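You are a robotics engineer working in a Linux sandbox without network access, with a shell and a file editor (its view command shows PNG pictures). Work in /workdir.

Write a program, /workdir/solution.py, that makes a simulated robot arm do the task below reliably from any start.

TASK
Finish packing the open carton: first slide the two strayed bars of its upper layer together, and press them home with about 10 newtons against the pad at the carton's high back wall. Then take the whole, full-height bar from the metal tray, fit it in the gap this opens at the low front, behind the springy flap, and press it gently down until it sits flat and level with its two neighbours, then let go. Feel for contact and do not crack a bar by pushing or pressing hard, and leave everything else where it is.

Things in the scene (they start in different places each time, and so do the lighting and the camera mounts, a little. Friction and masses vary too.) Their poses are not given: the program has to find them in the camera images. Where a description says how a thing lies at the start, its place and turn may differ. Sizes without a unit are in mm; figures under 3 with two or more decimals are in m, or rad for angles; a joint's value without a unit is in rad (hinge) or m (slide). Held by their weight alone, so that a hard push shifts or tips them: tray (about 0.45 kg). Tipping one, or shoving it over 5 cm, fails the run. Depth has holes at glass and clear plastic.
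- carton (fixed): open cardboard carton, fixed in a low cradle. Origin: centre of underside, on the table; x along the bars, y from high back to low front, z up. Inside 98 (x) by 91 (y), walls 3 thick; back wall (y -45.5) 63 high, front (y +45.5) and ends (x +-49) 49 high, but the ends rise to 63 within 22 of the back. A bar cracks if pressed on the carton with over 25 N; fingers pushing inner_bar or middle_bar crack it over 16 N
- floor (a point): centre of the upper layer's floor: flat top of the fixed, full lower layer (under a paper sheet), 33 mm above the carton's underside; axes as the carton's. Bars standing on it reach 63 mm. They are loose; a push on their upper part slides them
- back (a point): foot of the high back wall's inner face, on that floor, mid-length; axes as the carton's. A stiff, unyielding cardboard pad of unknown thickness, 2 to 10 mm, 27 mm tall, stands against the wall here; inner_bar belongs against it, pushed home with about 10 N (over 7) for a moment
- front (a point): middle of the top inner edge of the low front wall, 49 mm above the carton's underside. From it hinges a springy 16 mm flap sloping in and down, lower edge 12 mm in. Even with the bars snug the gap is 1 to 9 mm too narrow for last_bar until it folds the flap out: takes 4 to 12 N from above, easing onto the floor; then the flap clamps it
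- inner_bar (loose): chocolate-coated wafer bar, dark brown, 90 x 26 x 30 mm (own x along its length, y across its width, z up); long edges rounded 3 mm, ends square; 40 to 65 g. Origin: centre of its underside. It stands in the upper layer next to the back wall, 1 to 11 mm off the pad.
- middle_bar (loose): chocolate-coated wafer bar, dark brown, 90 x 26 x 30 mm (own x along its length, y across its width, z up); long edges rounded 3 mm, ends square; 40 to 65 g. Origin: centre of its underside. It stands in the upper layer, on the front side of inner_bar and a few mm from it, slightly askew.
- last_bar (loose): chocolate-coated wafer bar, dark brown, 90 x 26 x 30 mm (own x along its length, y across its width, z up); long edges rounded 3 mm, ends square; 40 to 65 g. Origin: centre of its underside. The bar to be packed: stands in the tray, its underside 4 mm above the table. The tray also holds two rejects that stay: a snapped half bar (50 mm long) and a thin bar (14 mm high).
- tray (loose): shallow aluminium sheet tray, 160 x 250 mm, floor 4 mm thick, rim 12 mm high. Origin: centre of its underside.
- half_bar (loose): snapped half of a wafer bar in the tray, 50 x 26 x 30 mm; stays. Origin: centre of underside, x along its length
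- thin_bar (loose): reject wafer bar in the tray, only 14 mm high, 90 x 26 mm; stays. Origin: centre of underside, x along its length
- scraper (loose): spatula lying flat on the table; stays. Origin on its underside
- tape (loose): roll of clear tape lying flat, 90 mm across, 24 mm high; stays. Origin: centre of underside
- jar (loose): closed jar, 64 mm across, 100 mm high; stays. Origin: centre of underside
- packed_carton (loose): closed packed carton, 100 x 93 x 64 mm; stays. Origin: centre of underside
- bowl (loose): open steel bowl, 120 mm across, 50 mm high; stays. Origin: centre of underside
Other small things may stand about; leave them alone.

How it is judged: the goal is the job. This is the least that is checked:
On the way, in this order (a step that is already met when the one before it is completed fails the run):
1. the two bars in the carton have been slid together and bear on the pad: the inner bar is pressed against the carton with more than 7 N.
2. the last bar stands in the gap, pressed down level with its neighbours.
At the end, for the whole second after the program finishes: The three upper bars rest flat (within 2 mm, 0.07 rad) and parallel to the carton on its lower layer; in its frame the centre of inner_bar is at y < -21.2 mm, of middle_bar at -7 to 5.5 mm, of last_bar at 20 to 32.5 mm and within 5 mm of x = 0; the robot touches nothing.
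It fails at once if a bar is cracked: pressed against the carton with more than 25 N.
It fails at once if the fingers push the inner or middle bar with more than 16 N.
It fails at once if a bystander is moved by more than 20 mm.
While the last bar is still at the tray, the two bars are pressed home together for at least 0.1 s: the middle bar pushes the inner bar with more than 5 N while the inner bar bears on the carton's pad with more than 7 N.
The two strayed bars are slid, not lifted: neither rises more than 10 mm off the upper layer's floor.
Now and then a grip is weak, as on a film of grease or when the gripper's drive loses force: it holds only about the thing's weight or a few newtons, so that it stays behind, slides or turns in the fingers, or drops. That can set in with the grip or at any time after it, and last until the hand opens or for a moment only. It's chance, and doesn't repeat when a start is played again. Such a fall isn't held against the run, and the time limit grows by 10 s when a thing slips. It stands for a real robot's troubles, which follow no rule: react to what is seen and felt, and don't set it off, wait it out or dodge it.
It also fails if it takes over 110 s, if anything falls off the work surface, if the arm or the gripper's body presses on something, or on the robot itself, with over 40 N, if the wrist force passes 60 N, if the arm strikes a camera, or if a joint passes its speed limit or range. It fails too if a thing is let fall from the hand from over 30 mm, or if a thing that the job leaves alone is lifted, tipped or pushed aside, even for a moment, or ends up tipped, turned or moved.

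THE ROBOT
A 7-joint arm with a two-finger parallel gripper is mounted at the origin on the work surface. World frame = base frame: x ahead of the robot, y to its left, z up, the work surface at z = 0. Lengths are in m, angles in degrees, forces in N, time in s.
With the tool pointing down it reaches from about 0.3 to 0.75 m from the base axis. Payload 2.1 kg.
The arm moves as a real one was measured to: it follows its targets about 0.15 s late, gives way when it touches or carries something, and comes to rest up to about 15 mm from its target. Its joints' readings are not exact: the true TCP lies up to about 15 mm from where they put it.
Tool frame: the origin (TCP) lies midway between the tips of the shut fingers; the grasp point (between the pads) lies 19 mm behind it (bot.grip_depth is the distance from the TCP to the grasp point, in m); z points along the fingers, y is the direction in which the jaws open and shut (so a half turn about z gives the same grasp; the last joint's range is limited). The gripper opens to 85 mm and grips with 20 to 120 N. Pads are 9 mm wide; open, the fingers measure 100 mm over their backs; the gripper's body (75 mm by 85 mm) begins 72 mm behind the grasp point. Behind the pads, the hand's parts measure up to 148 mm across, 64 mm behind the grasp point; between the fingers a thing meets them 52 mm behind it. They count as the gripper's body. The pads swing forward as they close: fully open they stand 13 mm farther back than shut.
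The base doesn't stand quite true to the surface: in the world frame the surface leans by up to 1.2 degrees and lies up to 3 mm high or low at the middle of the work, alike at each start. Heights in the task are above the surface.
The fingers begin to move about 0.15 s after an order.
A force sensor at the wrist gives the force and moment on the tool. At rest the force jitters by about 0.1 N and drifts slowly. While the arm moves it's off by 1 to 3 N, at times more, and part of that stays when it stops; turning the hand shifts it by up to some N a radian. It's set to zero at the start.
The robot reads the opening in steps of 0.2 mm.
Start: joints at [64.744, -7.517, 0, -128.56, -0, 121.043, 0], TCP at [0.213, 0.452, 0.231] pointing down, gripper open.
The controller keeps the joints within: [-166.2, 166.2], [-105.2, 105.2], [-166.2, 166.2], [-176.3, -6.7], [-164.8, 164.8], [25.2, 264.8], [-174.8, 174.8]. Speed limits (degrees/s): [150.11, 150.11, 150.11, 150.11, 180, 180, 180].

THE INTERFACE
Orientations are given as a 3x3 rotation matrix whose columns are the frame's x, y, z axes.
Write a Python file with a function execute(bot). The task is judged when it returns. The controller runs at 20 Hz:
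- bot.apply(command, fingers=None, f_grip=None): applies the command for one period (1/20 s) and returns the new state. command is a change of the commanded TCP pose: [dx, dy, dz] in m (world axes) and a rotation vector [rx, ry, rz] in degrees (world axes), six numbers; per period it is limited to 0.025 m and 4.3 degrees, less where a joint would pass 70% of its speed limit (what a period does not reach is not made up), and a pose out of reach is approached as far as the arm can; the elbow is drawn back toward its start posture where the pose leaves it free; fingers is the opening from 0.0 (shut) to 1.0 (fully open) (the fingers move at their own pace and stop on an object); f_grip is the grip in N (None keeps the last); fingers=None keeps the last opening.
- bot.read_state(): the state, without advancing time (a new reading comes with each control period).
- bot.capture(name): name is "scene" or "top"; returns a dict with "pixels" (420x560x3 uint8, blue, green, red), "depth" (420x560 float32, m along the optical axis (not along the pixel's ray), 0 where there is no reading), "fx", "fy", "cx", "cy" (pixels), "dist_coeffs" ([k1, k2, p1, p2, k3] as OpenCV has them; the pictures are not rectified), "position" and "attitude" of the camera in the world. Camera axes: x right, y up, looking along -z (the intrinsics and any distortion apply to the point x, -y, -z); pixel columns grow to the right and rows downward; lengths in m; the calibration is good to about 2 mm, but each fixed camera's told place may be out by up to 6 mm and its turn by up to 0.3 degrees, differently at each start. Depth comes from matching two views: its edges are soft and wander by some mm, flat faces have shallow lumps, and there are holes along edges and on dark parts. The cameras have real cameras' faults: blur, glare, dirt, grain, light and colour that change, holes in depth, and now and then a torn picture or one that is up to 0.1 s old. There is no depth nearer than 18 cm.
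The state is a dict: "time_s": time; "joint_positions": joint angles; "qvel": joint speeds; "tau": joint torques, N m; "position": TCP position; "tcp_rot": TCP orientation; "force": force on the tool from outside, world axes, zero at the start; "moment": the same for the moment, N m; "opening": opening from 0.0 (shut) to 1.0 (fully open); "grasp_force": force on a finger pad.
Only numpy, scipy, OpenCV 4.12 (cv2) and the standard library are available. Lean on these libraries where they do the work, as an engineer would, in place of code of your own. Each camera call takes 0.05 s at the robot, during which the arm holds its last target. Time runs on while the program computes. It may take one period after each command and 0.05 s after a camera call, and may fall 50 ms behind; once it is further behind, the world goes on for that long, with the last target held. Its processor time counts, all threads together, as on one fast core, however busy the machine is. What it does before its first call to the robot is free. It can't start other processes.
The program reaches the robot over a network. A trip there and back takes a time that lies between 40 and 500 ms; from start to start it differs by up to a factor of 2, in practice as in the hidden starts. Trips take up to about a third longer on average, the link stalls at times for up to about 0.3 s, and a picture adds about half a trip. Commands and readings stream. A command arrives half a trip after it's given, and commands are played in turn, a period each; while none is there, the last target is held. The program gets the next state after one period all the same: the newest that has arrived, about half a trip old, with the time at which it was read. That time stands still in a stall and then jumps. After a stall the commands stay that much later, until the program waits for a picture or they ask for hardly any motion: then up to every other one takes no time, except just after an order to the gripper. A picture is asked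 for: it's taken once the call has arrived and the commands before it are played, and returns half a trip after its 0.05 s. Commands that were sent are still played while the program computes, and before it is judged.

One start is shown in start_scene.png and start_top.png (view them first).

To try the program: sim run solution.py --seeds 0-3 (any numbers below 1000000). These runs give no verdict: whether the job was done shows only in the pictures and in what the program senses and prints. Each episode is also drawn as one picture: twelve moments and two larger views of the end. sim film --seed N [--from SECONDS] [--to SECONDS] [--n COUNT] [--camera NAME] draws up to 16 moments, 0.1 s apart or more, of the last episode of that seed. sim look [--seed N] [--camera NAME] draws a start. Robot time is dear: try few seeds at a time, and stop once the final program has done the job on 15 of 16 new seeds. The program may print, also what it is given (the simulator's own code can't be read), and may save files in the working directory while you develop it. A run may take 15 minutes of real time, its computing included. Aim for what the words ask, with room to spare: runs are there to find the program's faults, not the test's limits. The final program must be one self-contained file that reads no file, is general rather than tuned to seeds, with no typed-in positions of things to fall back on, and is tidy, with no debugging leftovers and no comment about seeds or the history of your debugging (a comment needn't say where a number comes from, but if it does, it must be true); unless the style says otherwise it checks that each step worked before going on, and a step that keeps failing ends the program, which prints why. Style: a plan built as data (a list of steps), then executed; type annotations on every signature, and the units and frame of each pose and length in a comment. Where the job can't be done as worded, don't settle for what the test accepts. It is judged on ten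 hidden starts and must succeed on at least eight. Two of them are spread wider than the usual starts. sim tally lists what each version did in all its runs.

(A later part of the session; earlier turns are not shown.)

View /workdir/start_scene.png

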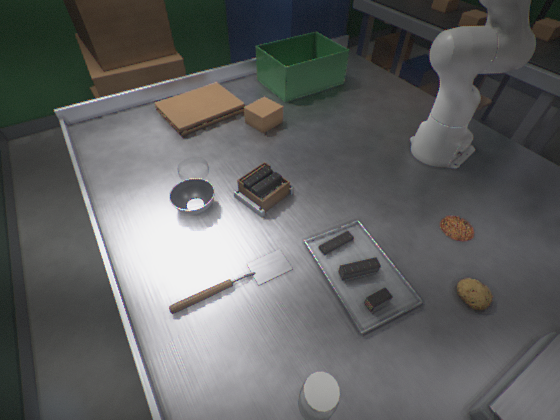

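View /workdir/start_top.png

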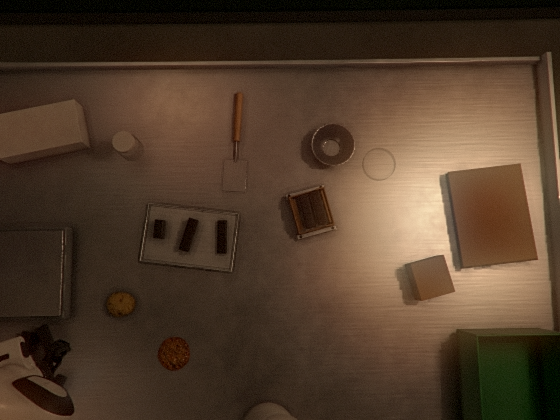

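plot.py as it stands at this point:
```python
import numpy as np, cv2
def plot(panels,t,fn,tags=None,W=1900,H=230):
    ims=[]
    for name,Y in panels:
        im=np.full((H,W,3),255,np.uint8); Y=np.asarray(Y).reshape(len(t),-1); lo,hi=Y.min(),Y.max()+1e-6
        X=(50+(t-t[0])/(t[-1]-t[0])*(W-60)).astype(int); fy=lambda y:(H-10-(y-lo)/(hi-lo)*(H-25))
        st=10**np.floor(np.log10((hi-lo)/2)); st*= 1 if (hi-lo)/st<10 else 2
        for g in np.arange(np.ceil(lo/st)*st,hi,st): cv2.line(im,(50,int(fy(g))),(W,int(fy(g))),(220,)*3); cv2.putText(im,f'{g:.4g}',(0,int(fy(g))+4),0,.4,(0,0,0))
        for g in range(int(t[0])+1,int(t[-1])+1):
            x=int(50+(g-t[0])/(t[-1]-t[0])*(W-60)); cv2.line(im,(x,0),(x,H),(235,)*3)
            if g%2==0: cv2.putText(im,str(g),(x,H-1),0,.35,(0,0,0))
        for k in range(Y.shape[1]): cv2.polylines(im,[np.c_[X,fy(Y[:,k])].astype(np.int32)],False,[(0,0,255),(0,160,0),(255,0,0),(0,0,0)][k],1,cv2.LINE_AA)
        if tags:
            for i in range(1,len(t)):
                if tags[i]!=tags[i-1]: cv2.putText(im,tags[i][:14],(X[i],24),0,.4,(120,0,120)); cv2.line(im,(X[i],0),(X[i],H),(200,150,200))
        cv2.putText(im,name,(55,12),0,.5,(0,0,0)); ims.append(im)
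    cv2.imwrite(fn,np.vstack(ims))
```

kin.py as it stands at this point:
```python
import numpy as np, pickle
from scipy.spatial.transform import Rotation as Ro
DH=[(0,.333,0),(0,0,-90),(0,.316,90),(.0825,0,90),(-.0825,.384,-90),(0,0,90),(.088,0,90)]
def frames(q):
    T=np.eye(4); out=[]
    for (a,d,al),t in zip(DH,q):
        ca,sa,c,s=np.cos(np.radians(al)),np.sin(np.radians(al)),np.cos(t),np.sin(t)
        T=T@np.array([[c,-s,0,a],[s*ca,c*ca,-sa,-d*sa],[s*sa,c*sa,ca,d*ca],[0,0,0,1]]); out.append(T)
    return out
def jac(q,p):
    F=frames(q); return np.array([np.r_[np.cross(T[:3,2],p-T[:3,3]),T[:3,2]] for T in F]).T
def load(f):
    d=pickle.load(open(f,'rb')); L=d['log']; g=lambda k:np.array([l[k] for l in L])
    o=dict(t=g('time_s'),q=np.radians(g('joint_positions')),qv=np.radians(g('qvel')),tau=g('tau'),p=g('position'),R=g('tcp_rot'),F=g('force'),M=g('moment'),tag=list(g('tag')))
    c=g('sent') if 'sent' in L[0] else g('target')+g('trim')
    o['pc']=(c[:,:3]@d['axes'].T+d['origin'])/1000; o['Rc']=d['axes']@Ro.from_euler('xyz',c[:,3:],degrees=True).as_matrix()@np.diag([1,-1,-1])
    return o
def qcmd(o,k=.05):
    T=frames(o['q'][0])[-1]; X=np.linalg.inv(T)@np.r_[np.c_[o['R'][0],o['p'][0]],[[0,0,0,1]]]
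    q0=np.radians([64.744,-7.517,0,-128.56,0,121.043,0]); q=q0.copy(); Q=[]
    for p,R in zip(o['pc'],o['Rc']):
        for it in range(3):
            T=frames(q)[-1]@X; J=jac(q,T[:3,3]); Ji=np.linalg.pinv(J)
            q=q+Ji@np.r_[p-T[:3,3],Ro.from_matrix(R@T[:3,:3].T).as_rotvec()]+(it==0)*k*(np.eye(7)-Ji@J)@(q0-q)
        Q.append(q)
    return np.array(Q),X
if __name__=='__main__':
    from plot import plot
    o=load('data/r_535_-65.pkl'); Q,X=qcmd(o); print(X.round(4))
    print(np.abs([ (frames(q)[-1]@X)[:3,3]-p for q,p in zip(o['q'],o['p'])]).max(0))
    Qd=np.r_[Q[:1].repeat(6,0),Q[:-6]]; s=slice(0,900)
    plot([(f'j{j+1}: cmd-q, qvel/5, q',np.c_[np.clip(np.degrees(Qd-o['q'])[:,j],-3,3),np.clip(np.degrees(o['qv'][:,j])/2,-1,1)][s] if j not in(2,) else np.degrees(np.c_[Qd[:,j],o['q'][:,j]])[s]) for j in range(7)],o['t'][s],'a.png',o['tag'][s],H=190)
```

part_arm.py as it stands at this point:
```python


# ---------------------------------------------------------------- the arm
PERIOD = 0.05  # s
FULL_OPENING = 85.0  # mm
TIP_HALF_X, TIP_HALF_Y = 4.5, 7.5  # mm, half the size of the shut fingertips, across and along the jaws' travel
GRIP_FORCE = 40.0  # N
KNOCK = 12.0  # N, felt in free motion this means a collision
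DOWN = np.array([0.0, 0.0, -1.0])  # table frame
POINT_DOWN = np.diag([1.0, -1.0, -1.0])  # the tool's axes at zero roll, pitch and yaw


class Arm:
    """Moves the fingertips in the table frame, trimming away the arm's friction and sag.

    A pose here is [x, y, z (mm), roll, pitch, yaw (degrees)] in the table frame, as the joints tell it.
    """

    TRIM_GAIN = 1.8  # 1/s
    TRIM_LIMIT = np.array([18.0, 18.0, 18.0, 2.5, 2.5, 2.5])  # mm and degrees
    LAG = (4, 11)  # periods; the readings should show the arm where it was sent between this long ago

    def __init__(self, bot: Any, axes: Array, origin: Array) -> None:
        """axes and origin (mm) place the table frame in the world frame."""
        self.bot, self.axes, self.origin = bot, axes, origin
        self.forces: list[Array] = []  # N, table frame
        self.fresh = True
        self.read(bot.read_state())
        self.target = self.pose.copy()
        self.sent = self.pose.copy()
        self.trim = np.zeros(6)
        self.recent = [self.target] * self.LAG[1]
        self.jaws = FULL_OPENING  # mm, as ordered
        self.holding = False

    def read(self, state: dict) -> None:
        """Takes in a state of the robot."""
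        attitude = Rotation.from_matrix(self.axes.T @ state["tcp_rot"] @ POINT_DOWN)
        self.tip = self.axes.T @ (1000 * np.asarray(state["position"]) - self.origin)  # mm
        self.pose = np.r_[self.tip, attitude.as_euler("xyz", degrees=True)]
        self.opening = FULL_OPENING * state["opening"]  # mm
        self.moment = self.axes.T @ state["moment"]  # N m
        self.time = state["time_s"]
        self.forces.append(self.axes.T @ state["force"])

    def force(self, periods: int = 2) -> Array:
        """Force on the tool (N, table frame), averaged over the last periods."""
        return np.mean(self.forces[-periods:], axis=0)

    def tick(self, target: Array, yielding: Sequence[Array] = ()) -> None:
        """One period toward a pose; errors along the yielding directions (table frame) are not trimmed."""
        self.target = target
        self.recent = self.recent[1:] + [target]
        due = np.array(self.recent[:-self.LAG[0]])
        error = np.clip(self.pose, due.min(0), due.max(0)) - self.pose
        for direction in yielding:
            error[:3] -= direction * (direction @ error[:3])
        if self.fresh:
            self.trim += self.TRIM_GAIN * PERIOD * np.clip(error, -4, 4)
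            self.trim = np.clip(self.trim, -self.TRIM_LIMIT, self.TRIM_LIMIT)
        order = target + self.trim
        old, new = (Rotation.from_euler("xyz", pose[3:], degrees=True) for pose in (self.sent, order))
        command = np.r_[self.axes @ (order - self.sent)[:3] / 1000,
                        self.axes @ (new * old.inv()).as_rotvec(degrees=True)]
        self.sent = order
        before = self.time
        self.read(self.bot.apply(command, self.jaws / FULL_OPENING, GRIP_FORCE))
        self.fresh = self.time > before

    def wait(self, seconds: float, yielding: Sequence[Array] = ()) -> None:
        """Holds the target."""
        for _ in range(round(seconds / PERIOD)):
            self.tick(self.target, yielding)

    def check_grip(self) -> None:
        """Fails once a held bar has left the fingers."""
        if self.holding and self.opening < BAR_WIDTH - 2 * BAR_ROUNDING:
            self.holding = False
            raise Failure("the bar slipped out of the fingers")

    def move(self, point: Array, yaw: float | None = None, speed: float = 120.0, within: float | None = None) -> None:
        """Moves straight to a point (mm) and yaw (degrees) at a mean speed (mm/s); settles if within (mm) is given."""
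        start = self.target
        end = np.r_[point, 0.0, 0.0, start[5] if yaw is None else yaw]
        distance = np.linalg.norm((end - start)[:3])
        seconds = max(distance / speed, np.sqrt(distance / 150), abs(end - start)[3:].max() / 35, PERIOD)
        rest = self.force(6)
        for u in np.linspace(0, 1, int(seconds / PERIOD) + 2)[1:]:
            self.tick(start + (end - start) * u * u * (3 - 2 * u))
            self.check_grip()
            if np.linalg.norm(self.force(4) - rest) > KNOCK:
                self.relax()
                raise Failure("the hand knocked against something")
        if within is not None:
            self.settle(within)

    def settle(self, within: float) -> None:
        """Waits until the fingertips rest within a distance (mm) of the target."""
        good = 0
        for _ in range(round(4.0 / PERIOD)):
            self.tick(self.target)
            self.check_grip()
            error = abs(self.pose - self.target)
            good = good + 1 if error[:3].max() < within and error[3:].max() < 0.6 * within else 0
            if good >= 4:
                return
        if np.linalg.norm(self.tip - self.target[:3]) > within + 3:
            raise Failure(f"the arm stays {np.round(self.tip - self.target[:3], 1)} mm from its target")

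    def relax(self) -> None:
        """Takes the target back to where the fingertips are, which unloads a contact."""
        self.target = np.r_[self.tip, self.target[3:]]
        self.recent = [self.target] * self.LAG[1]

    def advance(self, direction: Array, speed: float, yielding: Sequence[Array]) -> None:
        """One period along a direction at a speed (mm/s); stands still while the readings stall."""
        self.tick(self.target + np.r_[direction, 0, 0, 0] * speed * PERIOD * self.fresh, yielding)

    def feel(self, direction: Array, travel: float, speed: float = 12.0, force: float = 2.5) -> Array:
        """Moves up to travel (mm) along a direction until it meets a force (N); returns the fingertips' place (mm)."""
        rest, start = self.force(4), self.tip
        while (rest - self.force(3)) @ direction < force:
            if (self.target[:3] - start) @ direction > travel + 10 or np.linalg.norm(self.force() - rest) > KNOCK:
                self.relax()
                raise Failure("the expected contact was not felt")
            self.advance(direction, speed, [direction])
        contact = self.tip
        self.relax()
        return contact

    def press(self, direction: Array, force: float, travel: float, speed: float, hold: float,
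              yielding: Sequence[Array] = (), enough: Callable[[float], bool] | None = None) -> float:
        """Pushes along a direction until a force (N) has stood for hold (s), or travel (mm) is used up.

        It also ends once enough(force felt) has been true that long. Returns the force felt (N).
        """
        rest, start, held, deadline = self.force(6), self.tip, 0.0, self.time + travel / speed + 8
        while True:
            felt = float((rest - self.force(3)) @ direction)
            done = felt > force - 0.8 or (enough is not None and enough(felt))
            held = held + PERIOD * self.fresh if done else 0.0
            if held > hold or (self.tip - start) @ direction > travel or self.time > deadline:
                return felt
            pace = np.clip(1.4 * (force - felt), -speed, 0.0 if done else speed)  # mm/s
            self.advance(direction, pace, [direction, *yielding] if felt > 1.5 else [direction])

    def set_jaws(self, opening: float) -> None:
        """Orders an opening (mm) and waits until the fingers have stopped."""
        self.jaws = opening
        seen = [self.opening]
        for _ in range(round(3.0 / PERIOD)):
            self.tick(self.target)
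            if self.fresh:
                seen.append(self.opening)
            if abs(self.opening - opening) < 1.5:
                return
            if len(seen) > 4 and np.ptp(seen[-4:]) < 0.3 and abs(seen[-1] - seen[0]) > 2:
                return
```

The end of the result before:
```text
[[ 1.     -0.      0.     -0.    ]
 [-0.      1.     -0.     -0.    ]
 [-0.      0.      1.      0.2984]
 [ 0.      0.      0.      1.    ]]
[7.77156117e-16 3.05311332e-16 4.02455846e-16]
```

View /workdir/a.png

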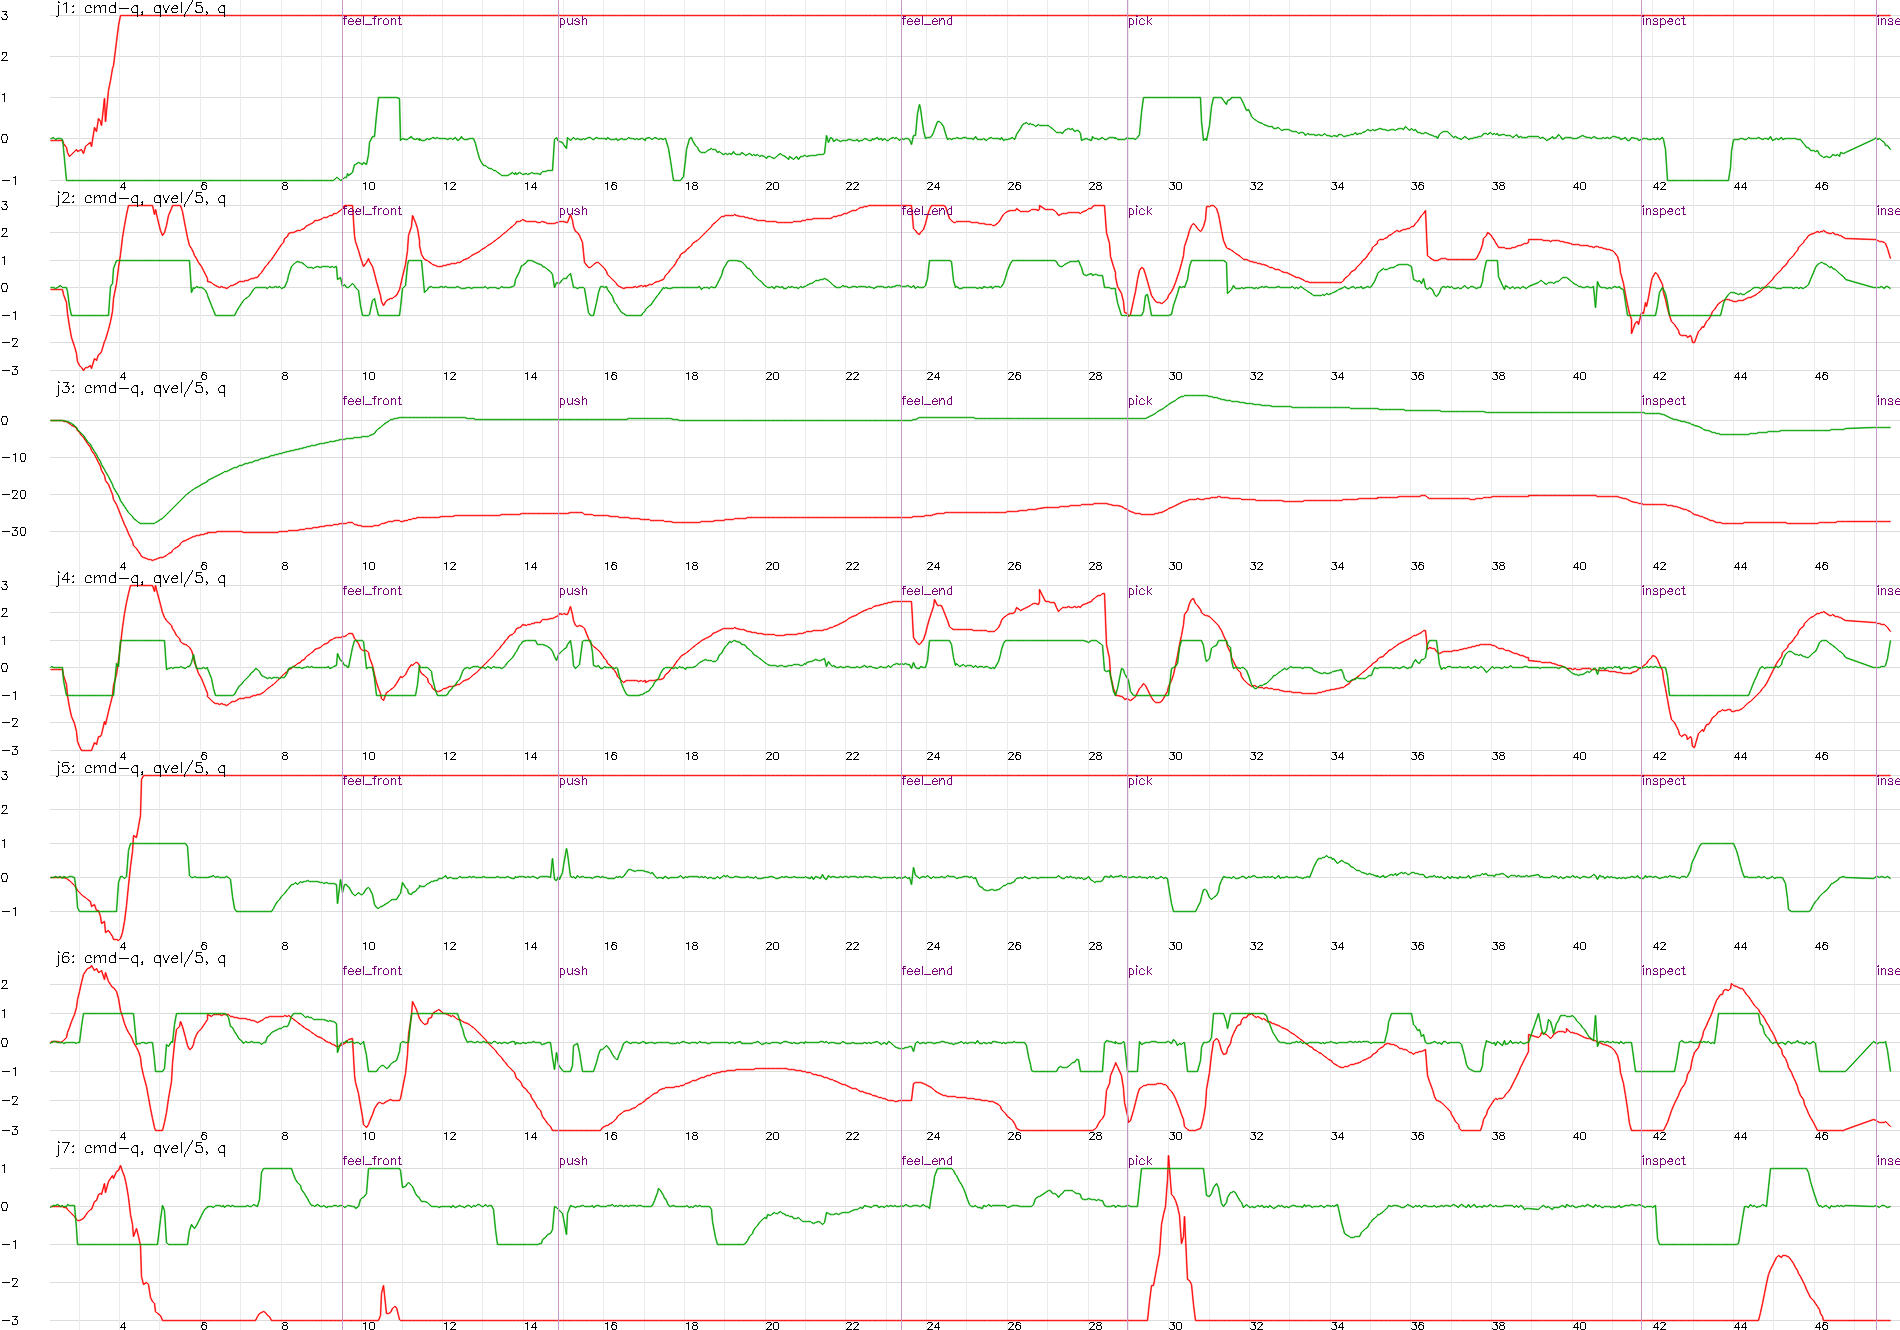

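```bash
cd /workdir; sed -i 's/@(q0-q)$/@((q0-q)*W)/; s/def qcmd(o,k=.05):/def qcmd(o,k=.05,W=np.eye(7)[2]):/' kin.py; cat > k2.py <<'E'
from kin import *; from plot import plot
o=load('data/r_535_-65.pkl')
for k in(.03,.04,.05,.06,.08,.1):
    Q,X=qcmd(o,k); print(k,np.degrees(np.abs(Q[:-6]-o['q'][6:]).mean(0)).round(2))
Q,X=qcmd(o,.05)
Qd=np.r_[Q[:1].repeat(6,0),Q[:-6]]; s=slice(0,1700)
plot([(f'j{j+1}: cmd-q, qvel/5, q',np.c_[np.clip(np.degrees(Qd-o['q'])[:,j],-3,3),np.clip(np.degrees(o['qv'][:,j])/2,-1,1)][s]) for j in range(7)],o['t'][s],'a.png',o['tag'][s],H=190)
E
python3 k2.py
```

View /workdir/a.png

```text
0.03 [0.72 0.85 0.75 0.91 0.86 1.29 1.5 ]
0.04 [0.65 0.85 0.66 0.91 0.92 1.29 1.54]
0.05 [0.95 0.85 0.93 0.91 0.97 1.29 1.56]
0.06 [1.19 0.85 1.16 0.91 1.01 1.3  1.58]
0.08 [1.49 0.86 1.45 0.91 1.07 1.3  1.6 ]
0.1 [1.67 0.86 1.63 0.91 1.11 1.3  1.62]
```

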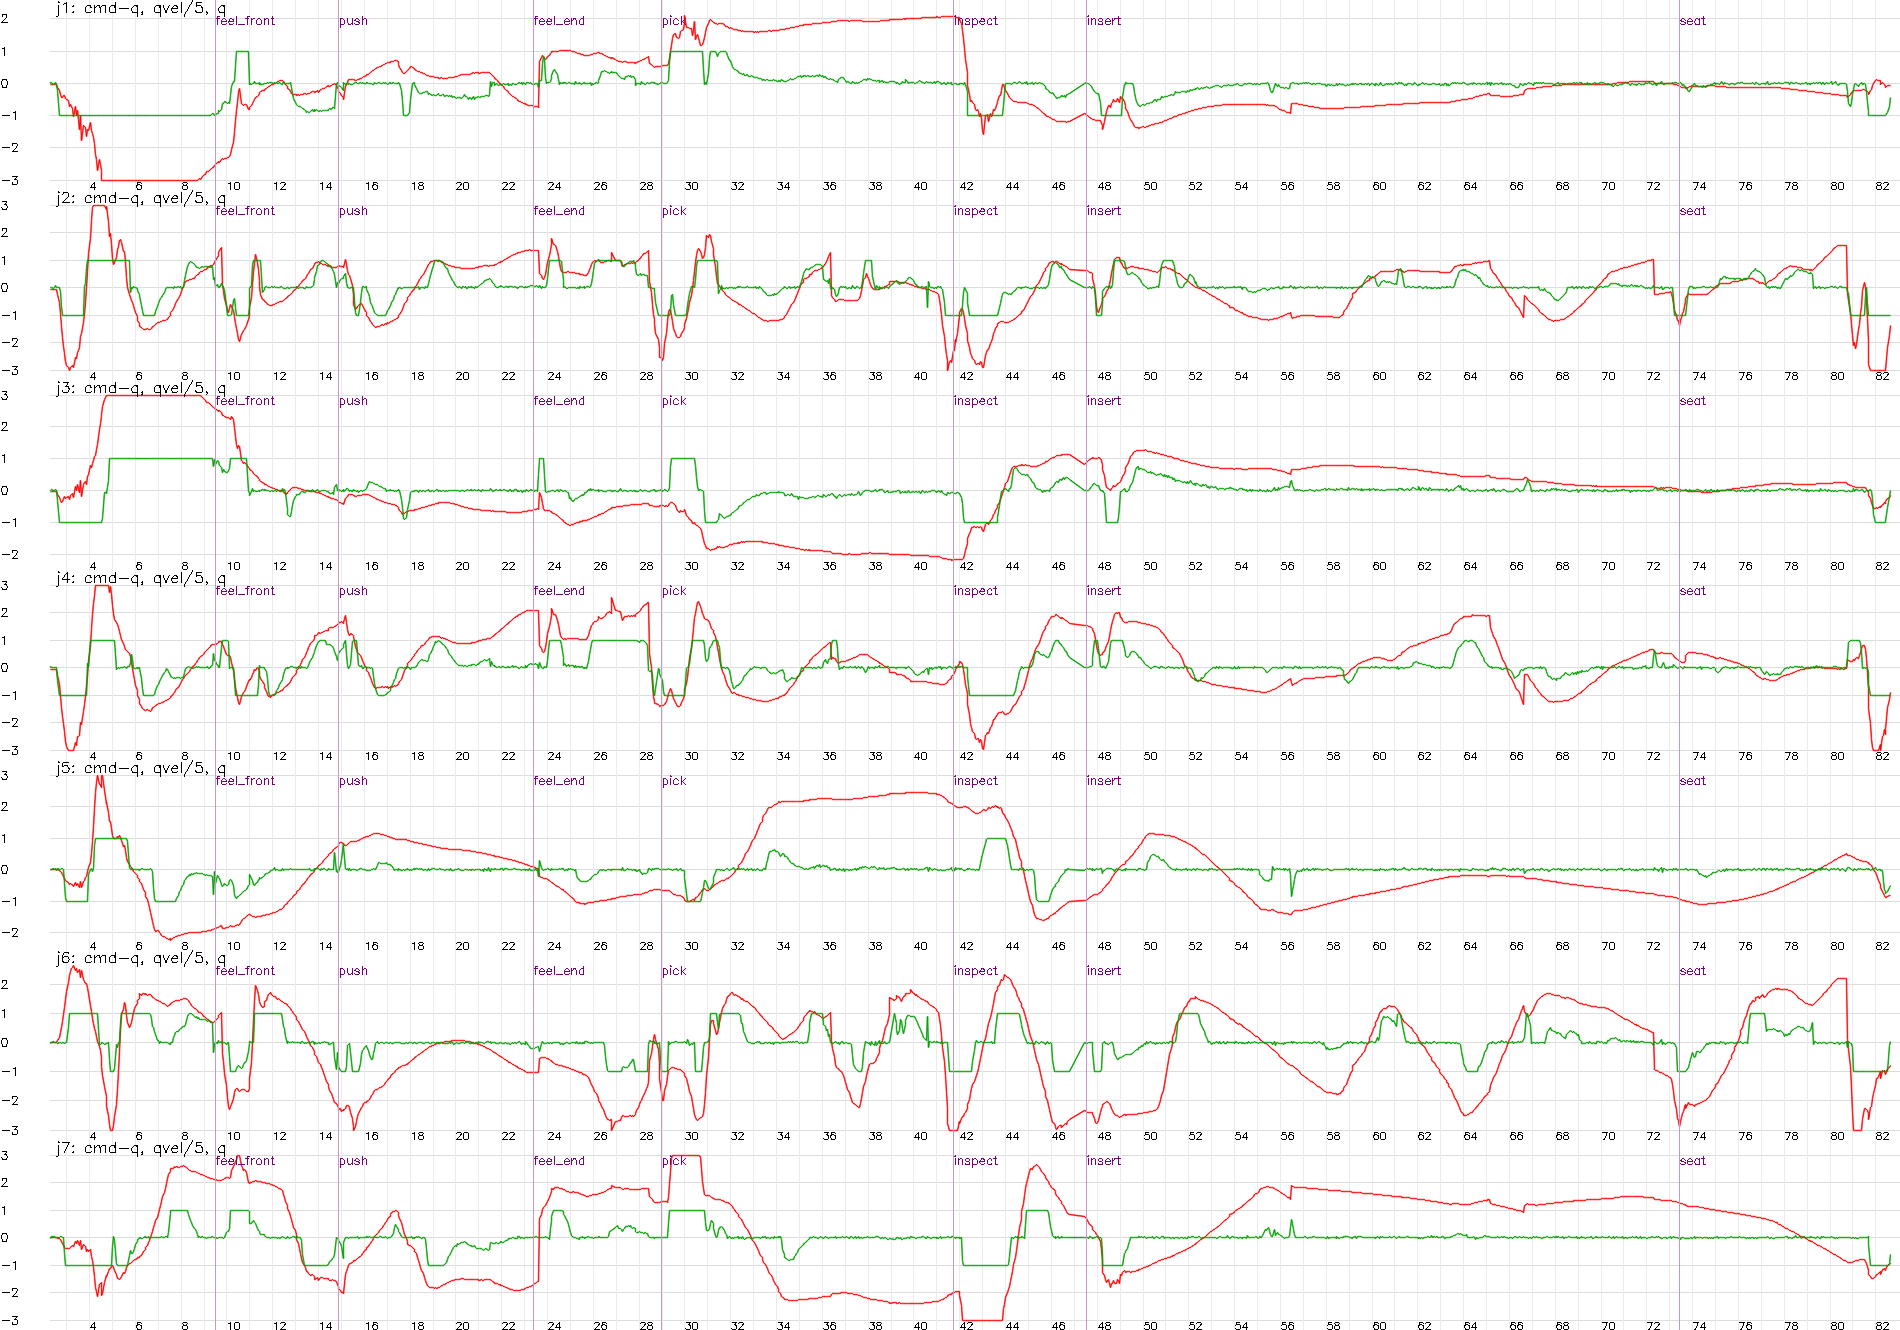

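```bash
cd /workdir; cat > k3.py <<'E'
from kin import *; from plot import plot
from scipy.optimize import least_squares
from scipy.ndimage import median_filter
np.set_printoptions(precision=3,suppress=True)
D=[]
for f in('r_535_-65','r_450_-91'):
    o=load(f'data/{f}.pkl'); o['Q']={k:qcmd(o,k)[0] for k in(.03,.035,.04)}
    o['J']=np.array([jac(q,p) for q,p in zip(o['q'],o['p'])]); o['z']=o['R'][:,:,2]
    Fb=o['F']-median_filter(o['F'],(141,1)); o['Fe']=Fb*(np.linalg.norm(Fb,axis=1)>1.2)[:,None]; D.append(o)
def res(x,k,dl,full=False):
    Kq=np.array([40,30,50,25,35,25,10])*x[0]; out=[];ex=[]
    for n,o in enumerate(D):
        Q=o['Q'][k]; d=dl[n]; e=np.r_[Q[:1].repeat(d,0),Q[:-d]]-o['q']
        J=o['J'].copy(); J[:,:3]+=np.cross(J[:,3:].transpose(0,2,1),-x[3]*o['z'][:,None]).transpose(0,2,1)
        Kx=np.r_[[x[1]]*3,[x[2]]*3]
        T=e*Kq+np.einsum('nij,ni->nj',J,Kx*np.einsum('nij,nj->ni',J,e))+np.einsum('nij,ni->nj',o['J'][:,:3],o['Fe'])
        v=o['qv']; acc=np.abs(np.gradient(v,axis=0)).max(1)
        slow=(np.abs(v).max(1)<.12)&(acc<.01)&(o['t']>10)
        for j in range(7):
            m=slow&(abs(v[:,j])>.005); A=np.c_[np.sign(v[m,j]),v[m,j],np.ones(m.sum())]
            c=np.linalg.lstsq(A,T[m,j],rcond=None)[0]; r=(T[m,j]-A@c); out.append(r/(np.abs(T[m,j]).mean())); ex.append(np.r_[n,j+1,c,r.std(),m.sum()])
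        o['T']=T
    return np.array(ex) if full else np.concatenate(out)
for k in(.03,.035,.04):
  for dl in((4,6),(5,7),(6,8),(7,9)):
    r=least_squares(res,[1,500,15,.19],args=(k,dl),x_scale=[1,500,15,.1],loss='soft_l1',f_scale=.1); print(k,dl,r.x,r.cost)
print(res([1,750,15,.19],.035,(5,7),True))
print(res([1,400,15,.19],.035,(5,7),True))
E
python3 k3.py
```

```text
0.03 (4, 6) [  3.038 356.577   5.739   0.114] 58.48947696427994
0.03 (5, 7) [  2.609 380.116   5.756   0.123] 58.532335176504816
0.03 (6, 8) [  2.604 434.758   6.725   0.13 ] 59.87433001211064
0.03 (7, 9) [  2.665 494.867   8.363   0.141] 62.553305055725424
0.035 (4, 6) [  1.898 531.753  10.715   0.192] 37.657891080229184
0.035 (5, 7) [  1.755 598.492  11.319   0.19 ] 36.90767178410925
0.035 (6, 8) [  1.638 681.418  11.967   0.187] 38.71098042535072
0.035 (7, 9) [  2.114 657.279  12.815   0.18 ] 43.27175709413731
0.04 (4, 6) [  1.557 581.192  12.593   0.206] 36.469978124013615
0.04 (5, 7) [  1.461 647.894  13.245   0.201] 34.790000009353776
0.04 (6, 8) [  1.373 726.556  13.703   0.196] 35.58586297175519
0.04 (7, 9) [  1.345 817.936  14.215   0.192] 40.837189393068485
[[  0.      1.      0.522  14.358   0.188   0.309 278.   ]
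 [  0.      2.      1.402   9.823  -0.969   0.418 377.   ]
 [  0.      3.      0.515  15.745  -0.442   0.393 201.   ]
 [  0.      4.      0.996   8.388   0.789   0.3   385.   ]
 [  0.      5.      0.801   5.615   0.183   0.046 121.   ]
 [  0.      6.      0.912   3.323  -0.087   0.132 363.   ]
 [  0.      7.      0.479   3.503   0.025   0.035 196.   ]
 [  1.      1.      0.97   -5.029   0.173   0.288 250.   ]
 [  1.      2.      1.394  13.391  -0.947   0.981 261.   ]
 [  1.      3.      0.65   13.86   -0.266   0.311 164.   ]
 [  1.      4.      0.807  13.637   0.542   0.323 260.   ]
 [  1.      5.      0.87    0.434   0.106   0.171 105.   ]
 [  1.      6.      0.89    2.648  -0.064   0.169 155.   ]
 [  1.      7.      0.491   3.121   0.053   0.086 229.   ]]
[[  0.      1.      0.432   3.198   0.26    0.239 278.   ]
 [  0.      2.      0.868  12.176  -0.619   0.27  377.   ]
 [  0.      3.      0.504  10.011  -0.411   0.272 201.   ]
 [  0.      4.      0.629   6.017   0.459   0.187 385.   ]
 [  0.      5.      0.802   5.554   0.183   0.045 121.   ]
 [  0.      6.      0.994   3.945  -0.174   0.12  363.   ]
 [  0.      7.      0.479   3.503   0.025   0.035 196.   ]
 [  1.      1.      0.341  13.6     0.35    0.213 250.   ]
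 [  1.      2.      0.974   9.093  -0.506   0.522 261.   ]
 [  1.      3.      0.471  10.391  -0.382   0.27  164.   ]
 [  1.      4.      0.548   7.013   0.333   0.254 260.   ]
 [  1.      5.      0.863  -0.043   0.101   0.176 105.   ]
 [  1.      6.      0.92    4.972  -0.188   0.201 155.   ]
 [  1.      7.      0.491   3.121   0.053   0.086 229.   ]]
```

```bash
cd /workdir; cat > k4.py <<'E'
from kin import *; from plot import plot
from scipy.optimize import least_squares
from scipy.ndimage import median_filter
np.set_printoptions(precision=3,suppress=True,linewidth=150)
def loade(f):
    d=pickle.load(open(f,'rb')); L=d['log']; g=lambda k:np.array([l[k] for l in L])
    o=dict(t=g('time_s'),q=np.radians(g('joint_positions')),qv=np.radians(g('qvel')),p=g('position'),R=g('tcp_rot'),F=g('force'),tag=list(g('tag')),pc=g('cmd')/1000)
    Rg=d['Rc']@np.diag([1,-1,-1]); r=Ro.from_matrix(Rg@o['R'][0].T).as_rotvec(); u=np.clip((np.arange(len(L))+1)/60,0,1); u=u**3*(10-15*u+6*u*u)
    o['Rc']=Ro.from_rotvec(u[:,None]*r).as_matrix()@o['R'][0]; return o
def prep(o):
    o['Q']=qcmd(o,.04)[0]; o['J']=np.array([jac(q,p) for q,p in zip(o['q'],o['p'])]); o['Jf']=np.array([jac(q,p-.1914*R[:,2]) for q,p,R in zip(o['q'],o['p'],o['R'])])
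    Fb=o['F']-median_filter(o['F'],(201,1)); o['Fe']=Fb*(np.linalg.norm(Fb,axis=1)>1.)[:,None]*(np.abs(o['qv']).max(1)<.1)[:,None]; return o
KQ=np.array([40,30,50,25,35,25,10.]); DQ=np.array([4,6,5,5,3,2,1.])
def solve(A,b,f,v):
    for it in range(12):
        for j in range(7):
            r=b[:,j]-(A[:,j]*v).sum(1)+A[:,j,j]*v[:,j]; v[:,j]=np.sign(r)*np.maximum(abs(r)-f[:,j],0)/A[:,j,j]
    return v
def sim(o,X):  # X: P x [kq,kx,kr,dq,dx,f1..7,g,delay]
    P=len(X); q=np.tile(o['q'][130],(P,1)); v=np.zeros((P,7)); E=[]
    for i in range(130,len(o['t'])):
        J=o['Jf'][i]; A,B=J[:3].T@J[:3],J[3:].T@J[3:]; c=lambda k:X[:,k,None,None]
        K=c(0)*np.diag(KQ)+c(1)*A+c(2)*B; D=c(3)*np.diag(DQ)+c(4)*(37*A+2*B)
        s=i-X[:,13]; i0=np.floor(s).astype(int); w=(s-i0)[:,None]; qc=o['Q'][i0]*(1-w)+o['Q'][i0+1]*w
        b=np.einsum('pij,pj->pi',K,qc-q)+o['J'][i,:3].T@o['Fe'][i]-X[:,12,None]*o['J'][i,2]
        v=solve(D+.05*K,b,X[:,5:12],v); q=q+.05*v
        E.append((q-o['q'][i])@o['J'][i].T*[1000,1000,1000,170,170,170])
    return np.array(E)
if __name__=='__main__':
  import sys
  f=sys.argv[1]; o=prep((load if f[0]=='r' else loade)(f'data/{f}.pkl'))
  w=1/(1+np.abs(o['qv'][130:]).max(1)/.1)[:,None,None]
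  x0=np.array([1,600,15,1,1,1,1.2,1,.9,.8,.9,.5,1.4,4]); sc=np.array([.3,200,4,.5,.5]+[.3]*7+[1,2])
  fun=lambda x:np.r_[(sim(o,x[None])*w).ravel(),(x-x0)/sc*3]
  def jc(x):
    E=(sim(o,np.r_[x[None],x+np.diag(sc*.03)])*w).transpose(1,0,2).reshape(15,-1); return np.r_[((E[1:]-E[0])/(sc*.03)[:,None]).T,np.diag(3/sc)]
  r=least_squares(fun,x0,jc,x_scale=sc,loss='soft_l1',max_nfev=15); E=sim(o,r.x[None])[:,0]; print(f,r.x,np.median(abs(E),0),np.percentile(abs(E),90,0))
E
export OMP_NUM_THREADS=1; time (for f in r_535_-65 r_450_-91 e_514 e_619; do python3 k4.py $f & done; wait)
```

```text
e_619 [  0.668 753.187  30.177   0.681  -0.337   0.553   0.7     0.557   0.685   0.78    0.802   0.634   1.03    6.487] [0.615 0.251 0.464 0.27  0.799 0.168] [1.485 1.063 2.098 0.683 2.072 0.784]
r_450_-91 [  1.091 912.621  17.177   0.988   0.955   0.901   1.152   0.605   0.889   0.818   0.938   0.559   1.305   8.572] [0.458 0.428 0.487 0.091 0.699 0.32 ] [1.985 1.665 2.071 0.296 1.038 0.787]
e_514 [  0.945 771.     23.065   0.453  -0.332   0.577   0.988   0.437   0.789   0.677   0.936   0.594   1.111   7.084] [0.692 0.464 0.454 0.193 0.842 0.097] [1.564 1.316 1.344 0.561 1.79  0.33 ]
r_535_-65 [  1.058 754.235  17.987   0.793   0.685   0.545   1.046   0.557   0.86    0.845   0.924   0.558   1.529   6.283] [0.809 0.288 0.651 0.187 0.725 0.301] [1.79  1.146 1.815 0.316 1.207 0.554]
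/workdir/k4.py:27: RuntimeWarning: overflow encountered in multiply
  E.append((q-o['q'][i])@o['J'][i].T*[1000,1000,1000,170,170,170])
/workdir/k4.py:17: RuntimeWarning: overflow encountered in subtract
  r=b[:,j]-(A[:,j]*v).sum(1)+A[:,j,j]*v[:,j]; v[:,j]=np.sign(r)*np.maximum(abs(r)-f[:,j],0)/A[:,j,j]
numpy/_core/_methods.py:51: RuntimeWarning: invalid value encountered in reduce
  return umr_sum(a, axis, dtype, out, keepdims, initial, where)
/workdir/k4.py:17: RuntimeWarning: overflow encountered in divide
  r=b[:,j]-(A[:,j]*v).sum(1)+A[:,j,j]*v[:,j]; v[:,j]=np.sign(r)*np.maximum(abs(r)-f[:,j],0)/A[:,j,j]
numpy/_core/_methods.py:51: RuntimeWarning: invalid value encountered in reduce
  return umr_sum(a, axis, dtype, out, keepdims, initial, where)

real	0m29.816s
user	1m31.779s
sys	0m0.375s
```

```bash
cd /workdir; python3 - <<'E'
s=open('part_arm.py').read()
s=s.replace('''

class Arm:''','''
# The arm's links as modified Denavit-Hartenberg rows: a (m), d (m), alpha (degrees).
LINKS = [(0, 0.333, 0), (0, 0, -90), (0, 0.316, 90), (0.0825, 0, 90), (-0.0825, 0.384, -90), (0, 0, 90), (0.088, 0, 90)]
# How the arm gives way, fitted to recordings of its motion.
FLANGE_TO_TIP = 0.191  # m
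JOINT_STIFFNESS = np.diag([40.0, 30.0, 50.0, 25.0, 35.0, 25.0, 10.0])  # N m/rad
FLANGE_STIFFNESS = np.diag([750.0] * 3 + [17.0] * 3)  # N/m and N m/rad
JOINT_FRICTION = np.array([0.6, 1.05, 0.55, 0.85, 0.8, 0.92, 0.56])  # N m
ELBOW_RETURN = 0.04  # share of joint 3's angle that the controller tries to take back in a period
TO_SI = np.array([1e-3] * 3 + [np.pi / 180] * 3)  # mm and degrees to m and rad


def jacobians(joints: Array, *points: Array) -> list[Array]:
    """The arm's Jacobian (m and rad, world frame) at joint angles (rad), for each point (m, world frame)."""
    frame, frames = np.eye(4), []
    for (a, d, alpha), angle in zip(LINKS, joints):
        ca, sa, c, s = np.cos(np.radians(alpha)), np.sin(np.radians(alpha)), np.cos(angle), np.sin(angle)
        frame = frame @ [[c, -s, 0, a], [s * ca, c * ca, -sa, -d * sa], [s * sa, c * sa, ca, d * ca], [0, 0, 0, 1]]
        frames.append(frame)
    axes, origins = np.array(frames)[:, :3, 2], np.array(frames)[:, :3, 3]
    return [np.c_[np.cross(axes, point - origins), axes].T for point in points]


class Arm:''')
a=s.index('    def tick('); b=s.index('    def wait(')
s=s[:a]+'''    def twist(self, end: Array, start: Array) -> Array:
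        """The shift (mm) and rotation vector (degrees) from one pose to another, in the table's axes."""
        turns = Rotation.from_euler("xyz", [end[3:], start[3:]], degrees=True)
        return np.r_[(end - start)[:3], (turns[0] * turns[1].inv()).as_rotvec(degrees=True)]

    def friction_lead(self, step: Array, error: Array) -> Array:
        """The twist by which the order must lead the target to overcome the joints' friction.

        step is the target's twist in this period, error the twist still to be made up.
        """
        tip, flange = (self.to_table @ j for j in jacobians(
            np.radians(self.state["joint_positions"]), self.state["position"],
            self.state["position"] - FLANGE_TO_TIP * self.state["tcp_rot"][:, 2]))
        inverse = np.linalg.pinv(tip)
        elbow = (inverse @ tip - np.eye(7))[:, 2] * ELBOW_RETURN * np.radians(self.state["joint_positions"][2])
        travel = inverse @ (TO_SI * (step + self.EG * error)) + self.EL * elbow  # rad
        self.drag = np.clip(self.drag + travel / self.REVERSAL, -1, 1)
        stiffness = JOINT_STIFFNESS + flange.T @ FLANGE_STIFFNESS @ flange
        return tip @ np.linalg.solve(stiffness, self.SHARE * JOINT_FRICTION * self.drag) / TO_SI

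    def tick(self, target: Array, yielding: Sequence[Array] = ()) -> None:
        """One period toward a pose; errors along the yielding directions (table frame) are not trimmed."""
        step, self.target = self.twist(target, self.target), target
        self.recent = self.recent[1:] + [target]
        due = np.array(self.recent[:-self.LAG[0]])
        error = self.twist(np.clip(self.pose, due.min(0), due.max(0)), self.pose) * self.fresh
        for direction in yielding:
            error[:3] -= direction * (direction @ error[:3])
        error /= max(1.0, np.linalg.norm(error[:3]) / self.CL, np.linalg.norm(error[3:]) / (self.CL / 3))
        self.trim = np.clip(self.trim + self.TRIM_GAIN * PERIOD * error, -self.TRIM_LIMIT, self.TRIM_LIMIT)
        lead = self.trim + self.friction_lead(step, error)
        attitude = Rotation.from_rotvec(lead[3:], degrees=True) * Rotation.from_euler("xyz", target[3:], degrees=True)
        order = np.r_[target[:3] + lead[:3], attitude.as_euler("xyz", degrees=True)]
        command = self.to_table.T @ self.twist(order, self.sent) / [1000, 1000, 1000, 1, 1, 1]
        self.sent = order
        before = self.time
        self.read(self.bot.apply(command, self.jaws / FULL_OPENING, GRIP_FORCE))
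        self.fresh = self.time > before

'''+s[b:]
s=s.replace("        self.forces: list","        self.to_table = np.kron(np.eye(2), axes.T)  # turns twists from the world's axes to the table's\n        self.drag = np.zeros(7)\n        self.forces: list")
s=s.replace('        attitude = Rotation.from_matrix(self.axes.T','        self.state = state\n        attitude = Rotation.from_matrix(self.axes.T')
s=s.replace("    LAG = (4, 11)","    EG, EL, REVERSAL, SHARE, CL = 0.1, 1.0, 0.001, 0.9, 3.0\n    LAG = (6, 12)")
open('part_arm.py','w').write(s)
E
cat > mock.py <<'E'
from kin import *; from k4 import KQ,DQ
import sys
exec(open('part_vision.py').read()+open('part_arm.py').read())
class Mock:
    def __init__(s,seed):
        r=np.random.default_rng(seed); s.q=np.radians([64.744,-7.517,0,-128.56,0,121.043,0]); s.qc=s.q.copy(); s.v=np.zeros(7)
        s.f=np.array([.6,1.05,.55,.85,.8,.92,.56])*r.uniform(.85,1.15,7); s.g=r.uniform(.8,1.8); s.d=5+seed%5; s.t=0
        s.X=np.eye(4); s.X[2,3]=.2984; T=frames(s.q)[-1]@s.X; s.pc,s.Rc=T[:3,3].copy(),T[:3,:3].copy(); s.Q=[s.q]*(s.d+1); s.log=[]
    def read_state(s):
        T=frames(s.q)[-1]@s.X
        return dict(time_s=s.t,position=T[:3,3],tcp_rot=T[:3,:3],joint_positions=np.degrees(s.q),opening=0,force=np.zeros(3),moment=np.zeros(3))
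    def apply(s,c,*a):
        s.pc=s.pc+c[:3]; s.Rc=Ro.from_rotvec(c[3:],degrees=True).as_matrix()@s.Rc; q=s.qc
        for it in range(2):
            T=frames(q)[-1]@s.X; J,=jacobians(q,T[:3,3]); Ji=np.linalg.pinv(J)
            q=q+Ji@np.r_[s.pc-T[:3,3],Ro.from_matrix(s.Rc@T[:3,:3].T).as_rotvec()]-(it==0)*.04*(np.eye(7)-Ji@J)[:,2]*q[2]
        s.qc=q; s.Q=s.Q[1:]+[q]; T=frames(s.q)[-1]@s.X; J,=jacobians(s.q,T[:3,3]-.1914*T[:3,2]); A,B=J[:3].T@J[:3],J[3:].T@J[3:]
        K=np.diag(KQ)+750*A+17*B; M=.8*(np.diag(DQ)+37*A+2*B)+.05*K; b=K@(s.Q[0]-s.q)-s.g*J[2]; v=s.v
        for it in range(15):
            for j in range(7):
                r=b[j]-M[j]@v+M[j,j]*v[j]; v[j]=np.sign(r)*max(abs(r)-s.f[j],0)/M[j,j]
        s.q=s.q+.05*v; s.t+=.05; s.log.append((s.t,s.arm.pose-s.arm.target,s.tag)); return s.read_state()
def trial(seed,par):
    for k,v in par.items(): setattr(Arm,k,v)
    m=Mock(seed); m.tag=''; m.arm=a=Arm(m,np.eye(3),np.zeros(3)); r=np.random.default_rng(seed+100)
    c=Pose(np.array([r.uniform(440,630),r.uniform(-320,-50),0]),r.uniform(-20,20)); T=[];L=[]
    def mv(p,w=None,**k):
        m.tag='mv'; a.move(c.to_table(p),c.yaw,**k)
        if w:
            t=m.t; m.tag='settle'
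            try:a.settle(w)
            except Failure: pass
            T.append(m.t-t)
    def creep(d,n,v):
        d=turn(c.yaw)@d; m.tag='creep';e=[]
        for i in range(int(n/v*20)): a.advance(d,v,[d]); x=a.tip-a.target[:3]; e.append(np.linalg.norm(x-d*(d@x)))
        L.append(max(e))
    mv([0,0,150],speed=250); mv([0,0,89],3); creep([0,0,-1],25,12); mv([0,0,77]);mv([0,80,77]);mv([0,80,41],3);creep([0,-1,0],25,15)
    mv([0,61,53],1.5); creep([0,-1,0],40,10); mv([18,25,45],2,speed=30); creep([1,0,0],26,15); mv([36,25,90]); mv([0,300,90],speed=200); mv([0,300,48],2); creep([0,0,-1],14,12)
    mv([0,300,40]); mv([0,300,24],1,speed=30); mv([0,300,80]); mv([0,125,80],2); mv([0,30,92],1,speed=100); creep([0,0,-1],28,8); mv([0,30,88],1.5); creep([0,0,-1],24,8)
    return np.array(T),np.array(L),m
def ev(par):
    R=[trial(s,par) for s in range(5)]; T=np.array([r[0] for r in R]); L=np.array([r[1] for r in R])
    return f"{par} settle {T.sum(1).mean():.1f} {T.mean(0).round(1)} lat {L.mean():.2f} {L.max(0).round(1)}"
if __name__=='__main__':
    from multiprocessing import Pool
    base=dict(EG=.1,EL=1.,REVERSAL=.001,SHARE=.9,CL=3.,TRIM_GAIN=1.0,LAG=(6,12)); base.update(eval(sys.argv[1]))
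    P=[base]+[dict(base,**{k:v}) for k,vs in eval(sys.argv[2]).items() for v in vs]
    for r in Pool(4).map(ev,P): print(r)
E
time python3 mock.py "{}" "dict(EG=[0,.03,.3],EL=[0],REVERSAL=[.0003,.003],SHARE=[0,.75,1.],CL=[1.5,6],TRIM_GAIN=[.5,1.6],LAG=[(4,14),(7,10)])"
```

```text
{'EG': 0.1, 'EL': 1.0, 'REVERSAL': 0.001, 'SHARE': 0.9, 'CL': 3.0, 'TRIM_GAIN': 1.0, 'LAG': (6, 12)} settle 5.4 [0.5 0.5 0.7 0.5 0.6 0.7 0.5 0.6 0.7] lat 1.19 [2.  1.9 1.7 1.6 1.6 1.4 2. ]
{'EG': 0, 'EL': 1.0, 'REVERSAL': 0.001, 'SHARE': 0.9, 'CL': 3.0, 'TRIM_GAIN': 1.0, 'LAG': (6, 12)} settle 9.1 [0.5 0.5 1.2 0.6 0.8 1.7 0.8 1.5 1.6] lat 1.71 [1.9 2.8 6.3 1.4 2.1 4.8 3.8]
{'EG': 0.03, 'EL': 1.0, 'REVERSAL': 0.001, 'SHARE': 0.9, 'CL': 3.0, 'TRIM_GAIN': 1.0, 'LAG': (6, 12)} settle 6.3 [0.5 0.5 0.7 0.5 0.9 1.1 0.5 0.9 0.7] lat 1.21 [1.9 2.4 1.6 0.9 2.1 1.7 2. ]
{'EG': 0.3, 'EL': 1.0, 'REVERSAL': 0.001, 'SHARE': 0.9, 'CL': 3.0, 'TRIM_GAIN': 1.0, 'LAG': (6, 12)} settle 5.8 [0.5 0.5 0.9 0.5 0.7 0.8 0.5 0.6 0.7] lat 1.25 [2.2 2.  1.7 1.3 1.8 1.7 1.9]
{'EG': 0.1, 'EL': 0, 'REVERSAL': 0.001, 'SHARE': 0.9, 'CL': 3.0, 'TRIM_GAIN': 1.0, 'LAG': (6, 12)} settle 5.8 [0.5 0.5 0.8 0.5 0.6 0.9 0.5 0.7 0.7] lat 1.45 [3.6 1.8 2.  0.8 1.6 2.  2. ]
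{'EG': 0.1, 'EL': 1.0, 'REVERSAL': 0.0003, 'SHARE': 0.9, 'CL': 3.0, 'TRIM_GAIN': 1.0, 'LAG': (6, 12)} settle 5.8 [0.5 0.5 0.9 0.5 0.7 0.9 0.5 0.7 0.7] lat 1.16 [2.1 1.8 1.8 0.9 1.6 1.7 2. ]
{'EG': 0.1, 'EL': 1.0, 'REVERSAL': 0.003, 'SHARE': 0.9, 'CL': 3.0, 'TRIM_GAIN': 1.0, 'LAG': (6, 12)} settle 5.8 [0.5 0.5 0.7 0.5 0.7 0.9 0.5 0.8 0.7] lat 1.21 [1.7 1.9 1.7 1.6 2.2 1.3 1.7]
{'EG': 0.1, 'EL': 1.0, 'REVERSAL': 0.001, 'SHARE': 0, 'CL': 3.0, 'TRIM_GAIN': 1.0, 'LAG': (6, 12)} settle 17.1 [1.1 0.9 3.8 1.2 2.3 0.8 1.1 2.2 3.6] lat 3.56 [3.4 3.5 4.7 1.3 2.2 8.3 8.2]
{'EG': 0.1, 'EL': 1.0, 'REVERSAL': 0.001, 'SHARE': 0.75, 'CL': 3.0, 'TRIM_GAIN': 1.0, 'LAG': (6, 12)} settle 7.2 [0.5 0.5 1.2 0.5 0.9 1.3 0.5 0.7 1.1] lat 1.72 [2.4 2.2 1.8 1.5 2.2 2.8 2.7]
{'EG': 0.1, 'EL': 1.0, 'REVERSAL': 0.001, 'SHARE': 1.0, 'CL': 3.0, 'TRIM_GAIN': 1.0, 'LAG': (6, 12)} settle 5.6 [0.5 0.5 0.6 0.5 0.8 0.9 0.5 0.8 0.6] lat 1.00 [1.7 1.9 1.2 1.5 1.6 1.5 1.4]
{'EG': 0.1, 'EL': 1.0, 'REVERSAL': 0.001, 'SHARE': 0.9, 'CL': 1.5, 'TRIM_GAIN': 1.0, 'LAG': (6, 12)} settle 5.8 [0.5 0.5 0.7 0.5 0.6 0.8 0.5 1.  0.8] lat 1.17 [1.9 1.7 1.7 1.6 2.1 1.6 1.9]
{'EG': 0.1, 'EL': 1.0, 'REVERSAL': 0.001, 'SHARE': 0.9, 'CL': 6, 'TRIM_GAIN': 1.0, 'LAG': (6, 12)} settle 5.5 [0.5 0.5 0.7 0.5 0.6 0.9 0.5 0.6 0.7] lat 1.20 [2.2 1.9 1.7 1.6 1.6 1.5 2. ]
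{'EG': 0.1, 'EL': 1.0, 'REVERSAL': 0.001, 'SHARE': 0.9, 'CL': 3.0, 'TRIM_GAIN': 0.5, 'LAG': (6, 12)} settle 5.6 [0.5 0.5 0.8 0.5 0.6 0.7 0.5 0.8 0.8] lat 1.06 [2.  1.6 1.5 0.7 1.9 1.3 1.5]
{'EG': 0.1, 'EL': 1.0, 'REVERSAL': 0.001, 'SHARE': 0.9, 'CL': 3.0, 'TRIM_GAIN': 1.6, 'LAG': (6, 12)} settle 5.6 [0.5 0.5 0.7 0.5 0.7 0.9 0.5 0.6 0.7] lat 1.45 [2.3 2.3 2.  1.4 2.8 1.5 2.5]
{'EG': 0.1, 'EL': 1.0, 'REVERSAL': 0.001, 'SHARE': 0.9, 'CL': 3.0, 'TRIM_GAIN': 1.0, 'LAG': (4, 14)} settle 5.4 [0.5 0.5 0.7 0.5 0.6 0.8 0.5 0.6 0.7] lat 1.10 [1.7 1.4 1.7 0.8 1.6 1.4 2. ]
{'EG': 0.1, 'EL': 1.0, 'REVERSAL': 0.001, 'SHARE': 0.9, 'CL': 3.0, 'TRIM_GAIN': 1.0, 'LAG': (7, 10)} settle 7.2 [1.1 0.5 0.7 0.5 1.2 0.6 0.8 1.1 0.7] lat 1.41 [3.5 2.1 1.8 1.1 1.6 1.8 2. ]

real	0m49.905s
user	2m58.775s
sys	0m0.327s
```

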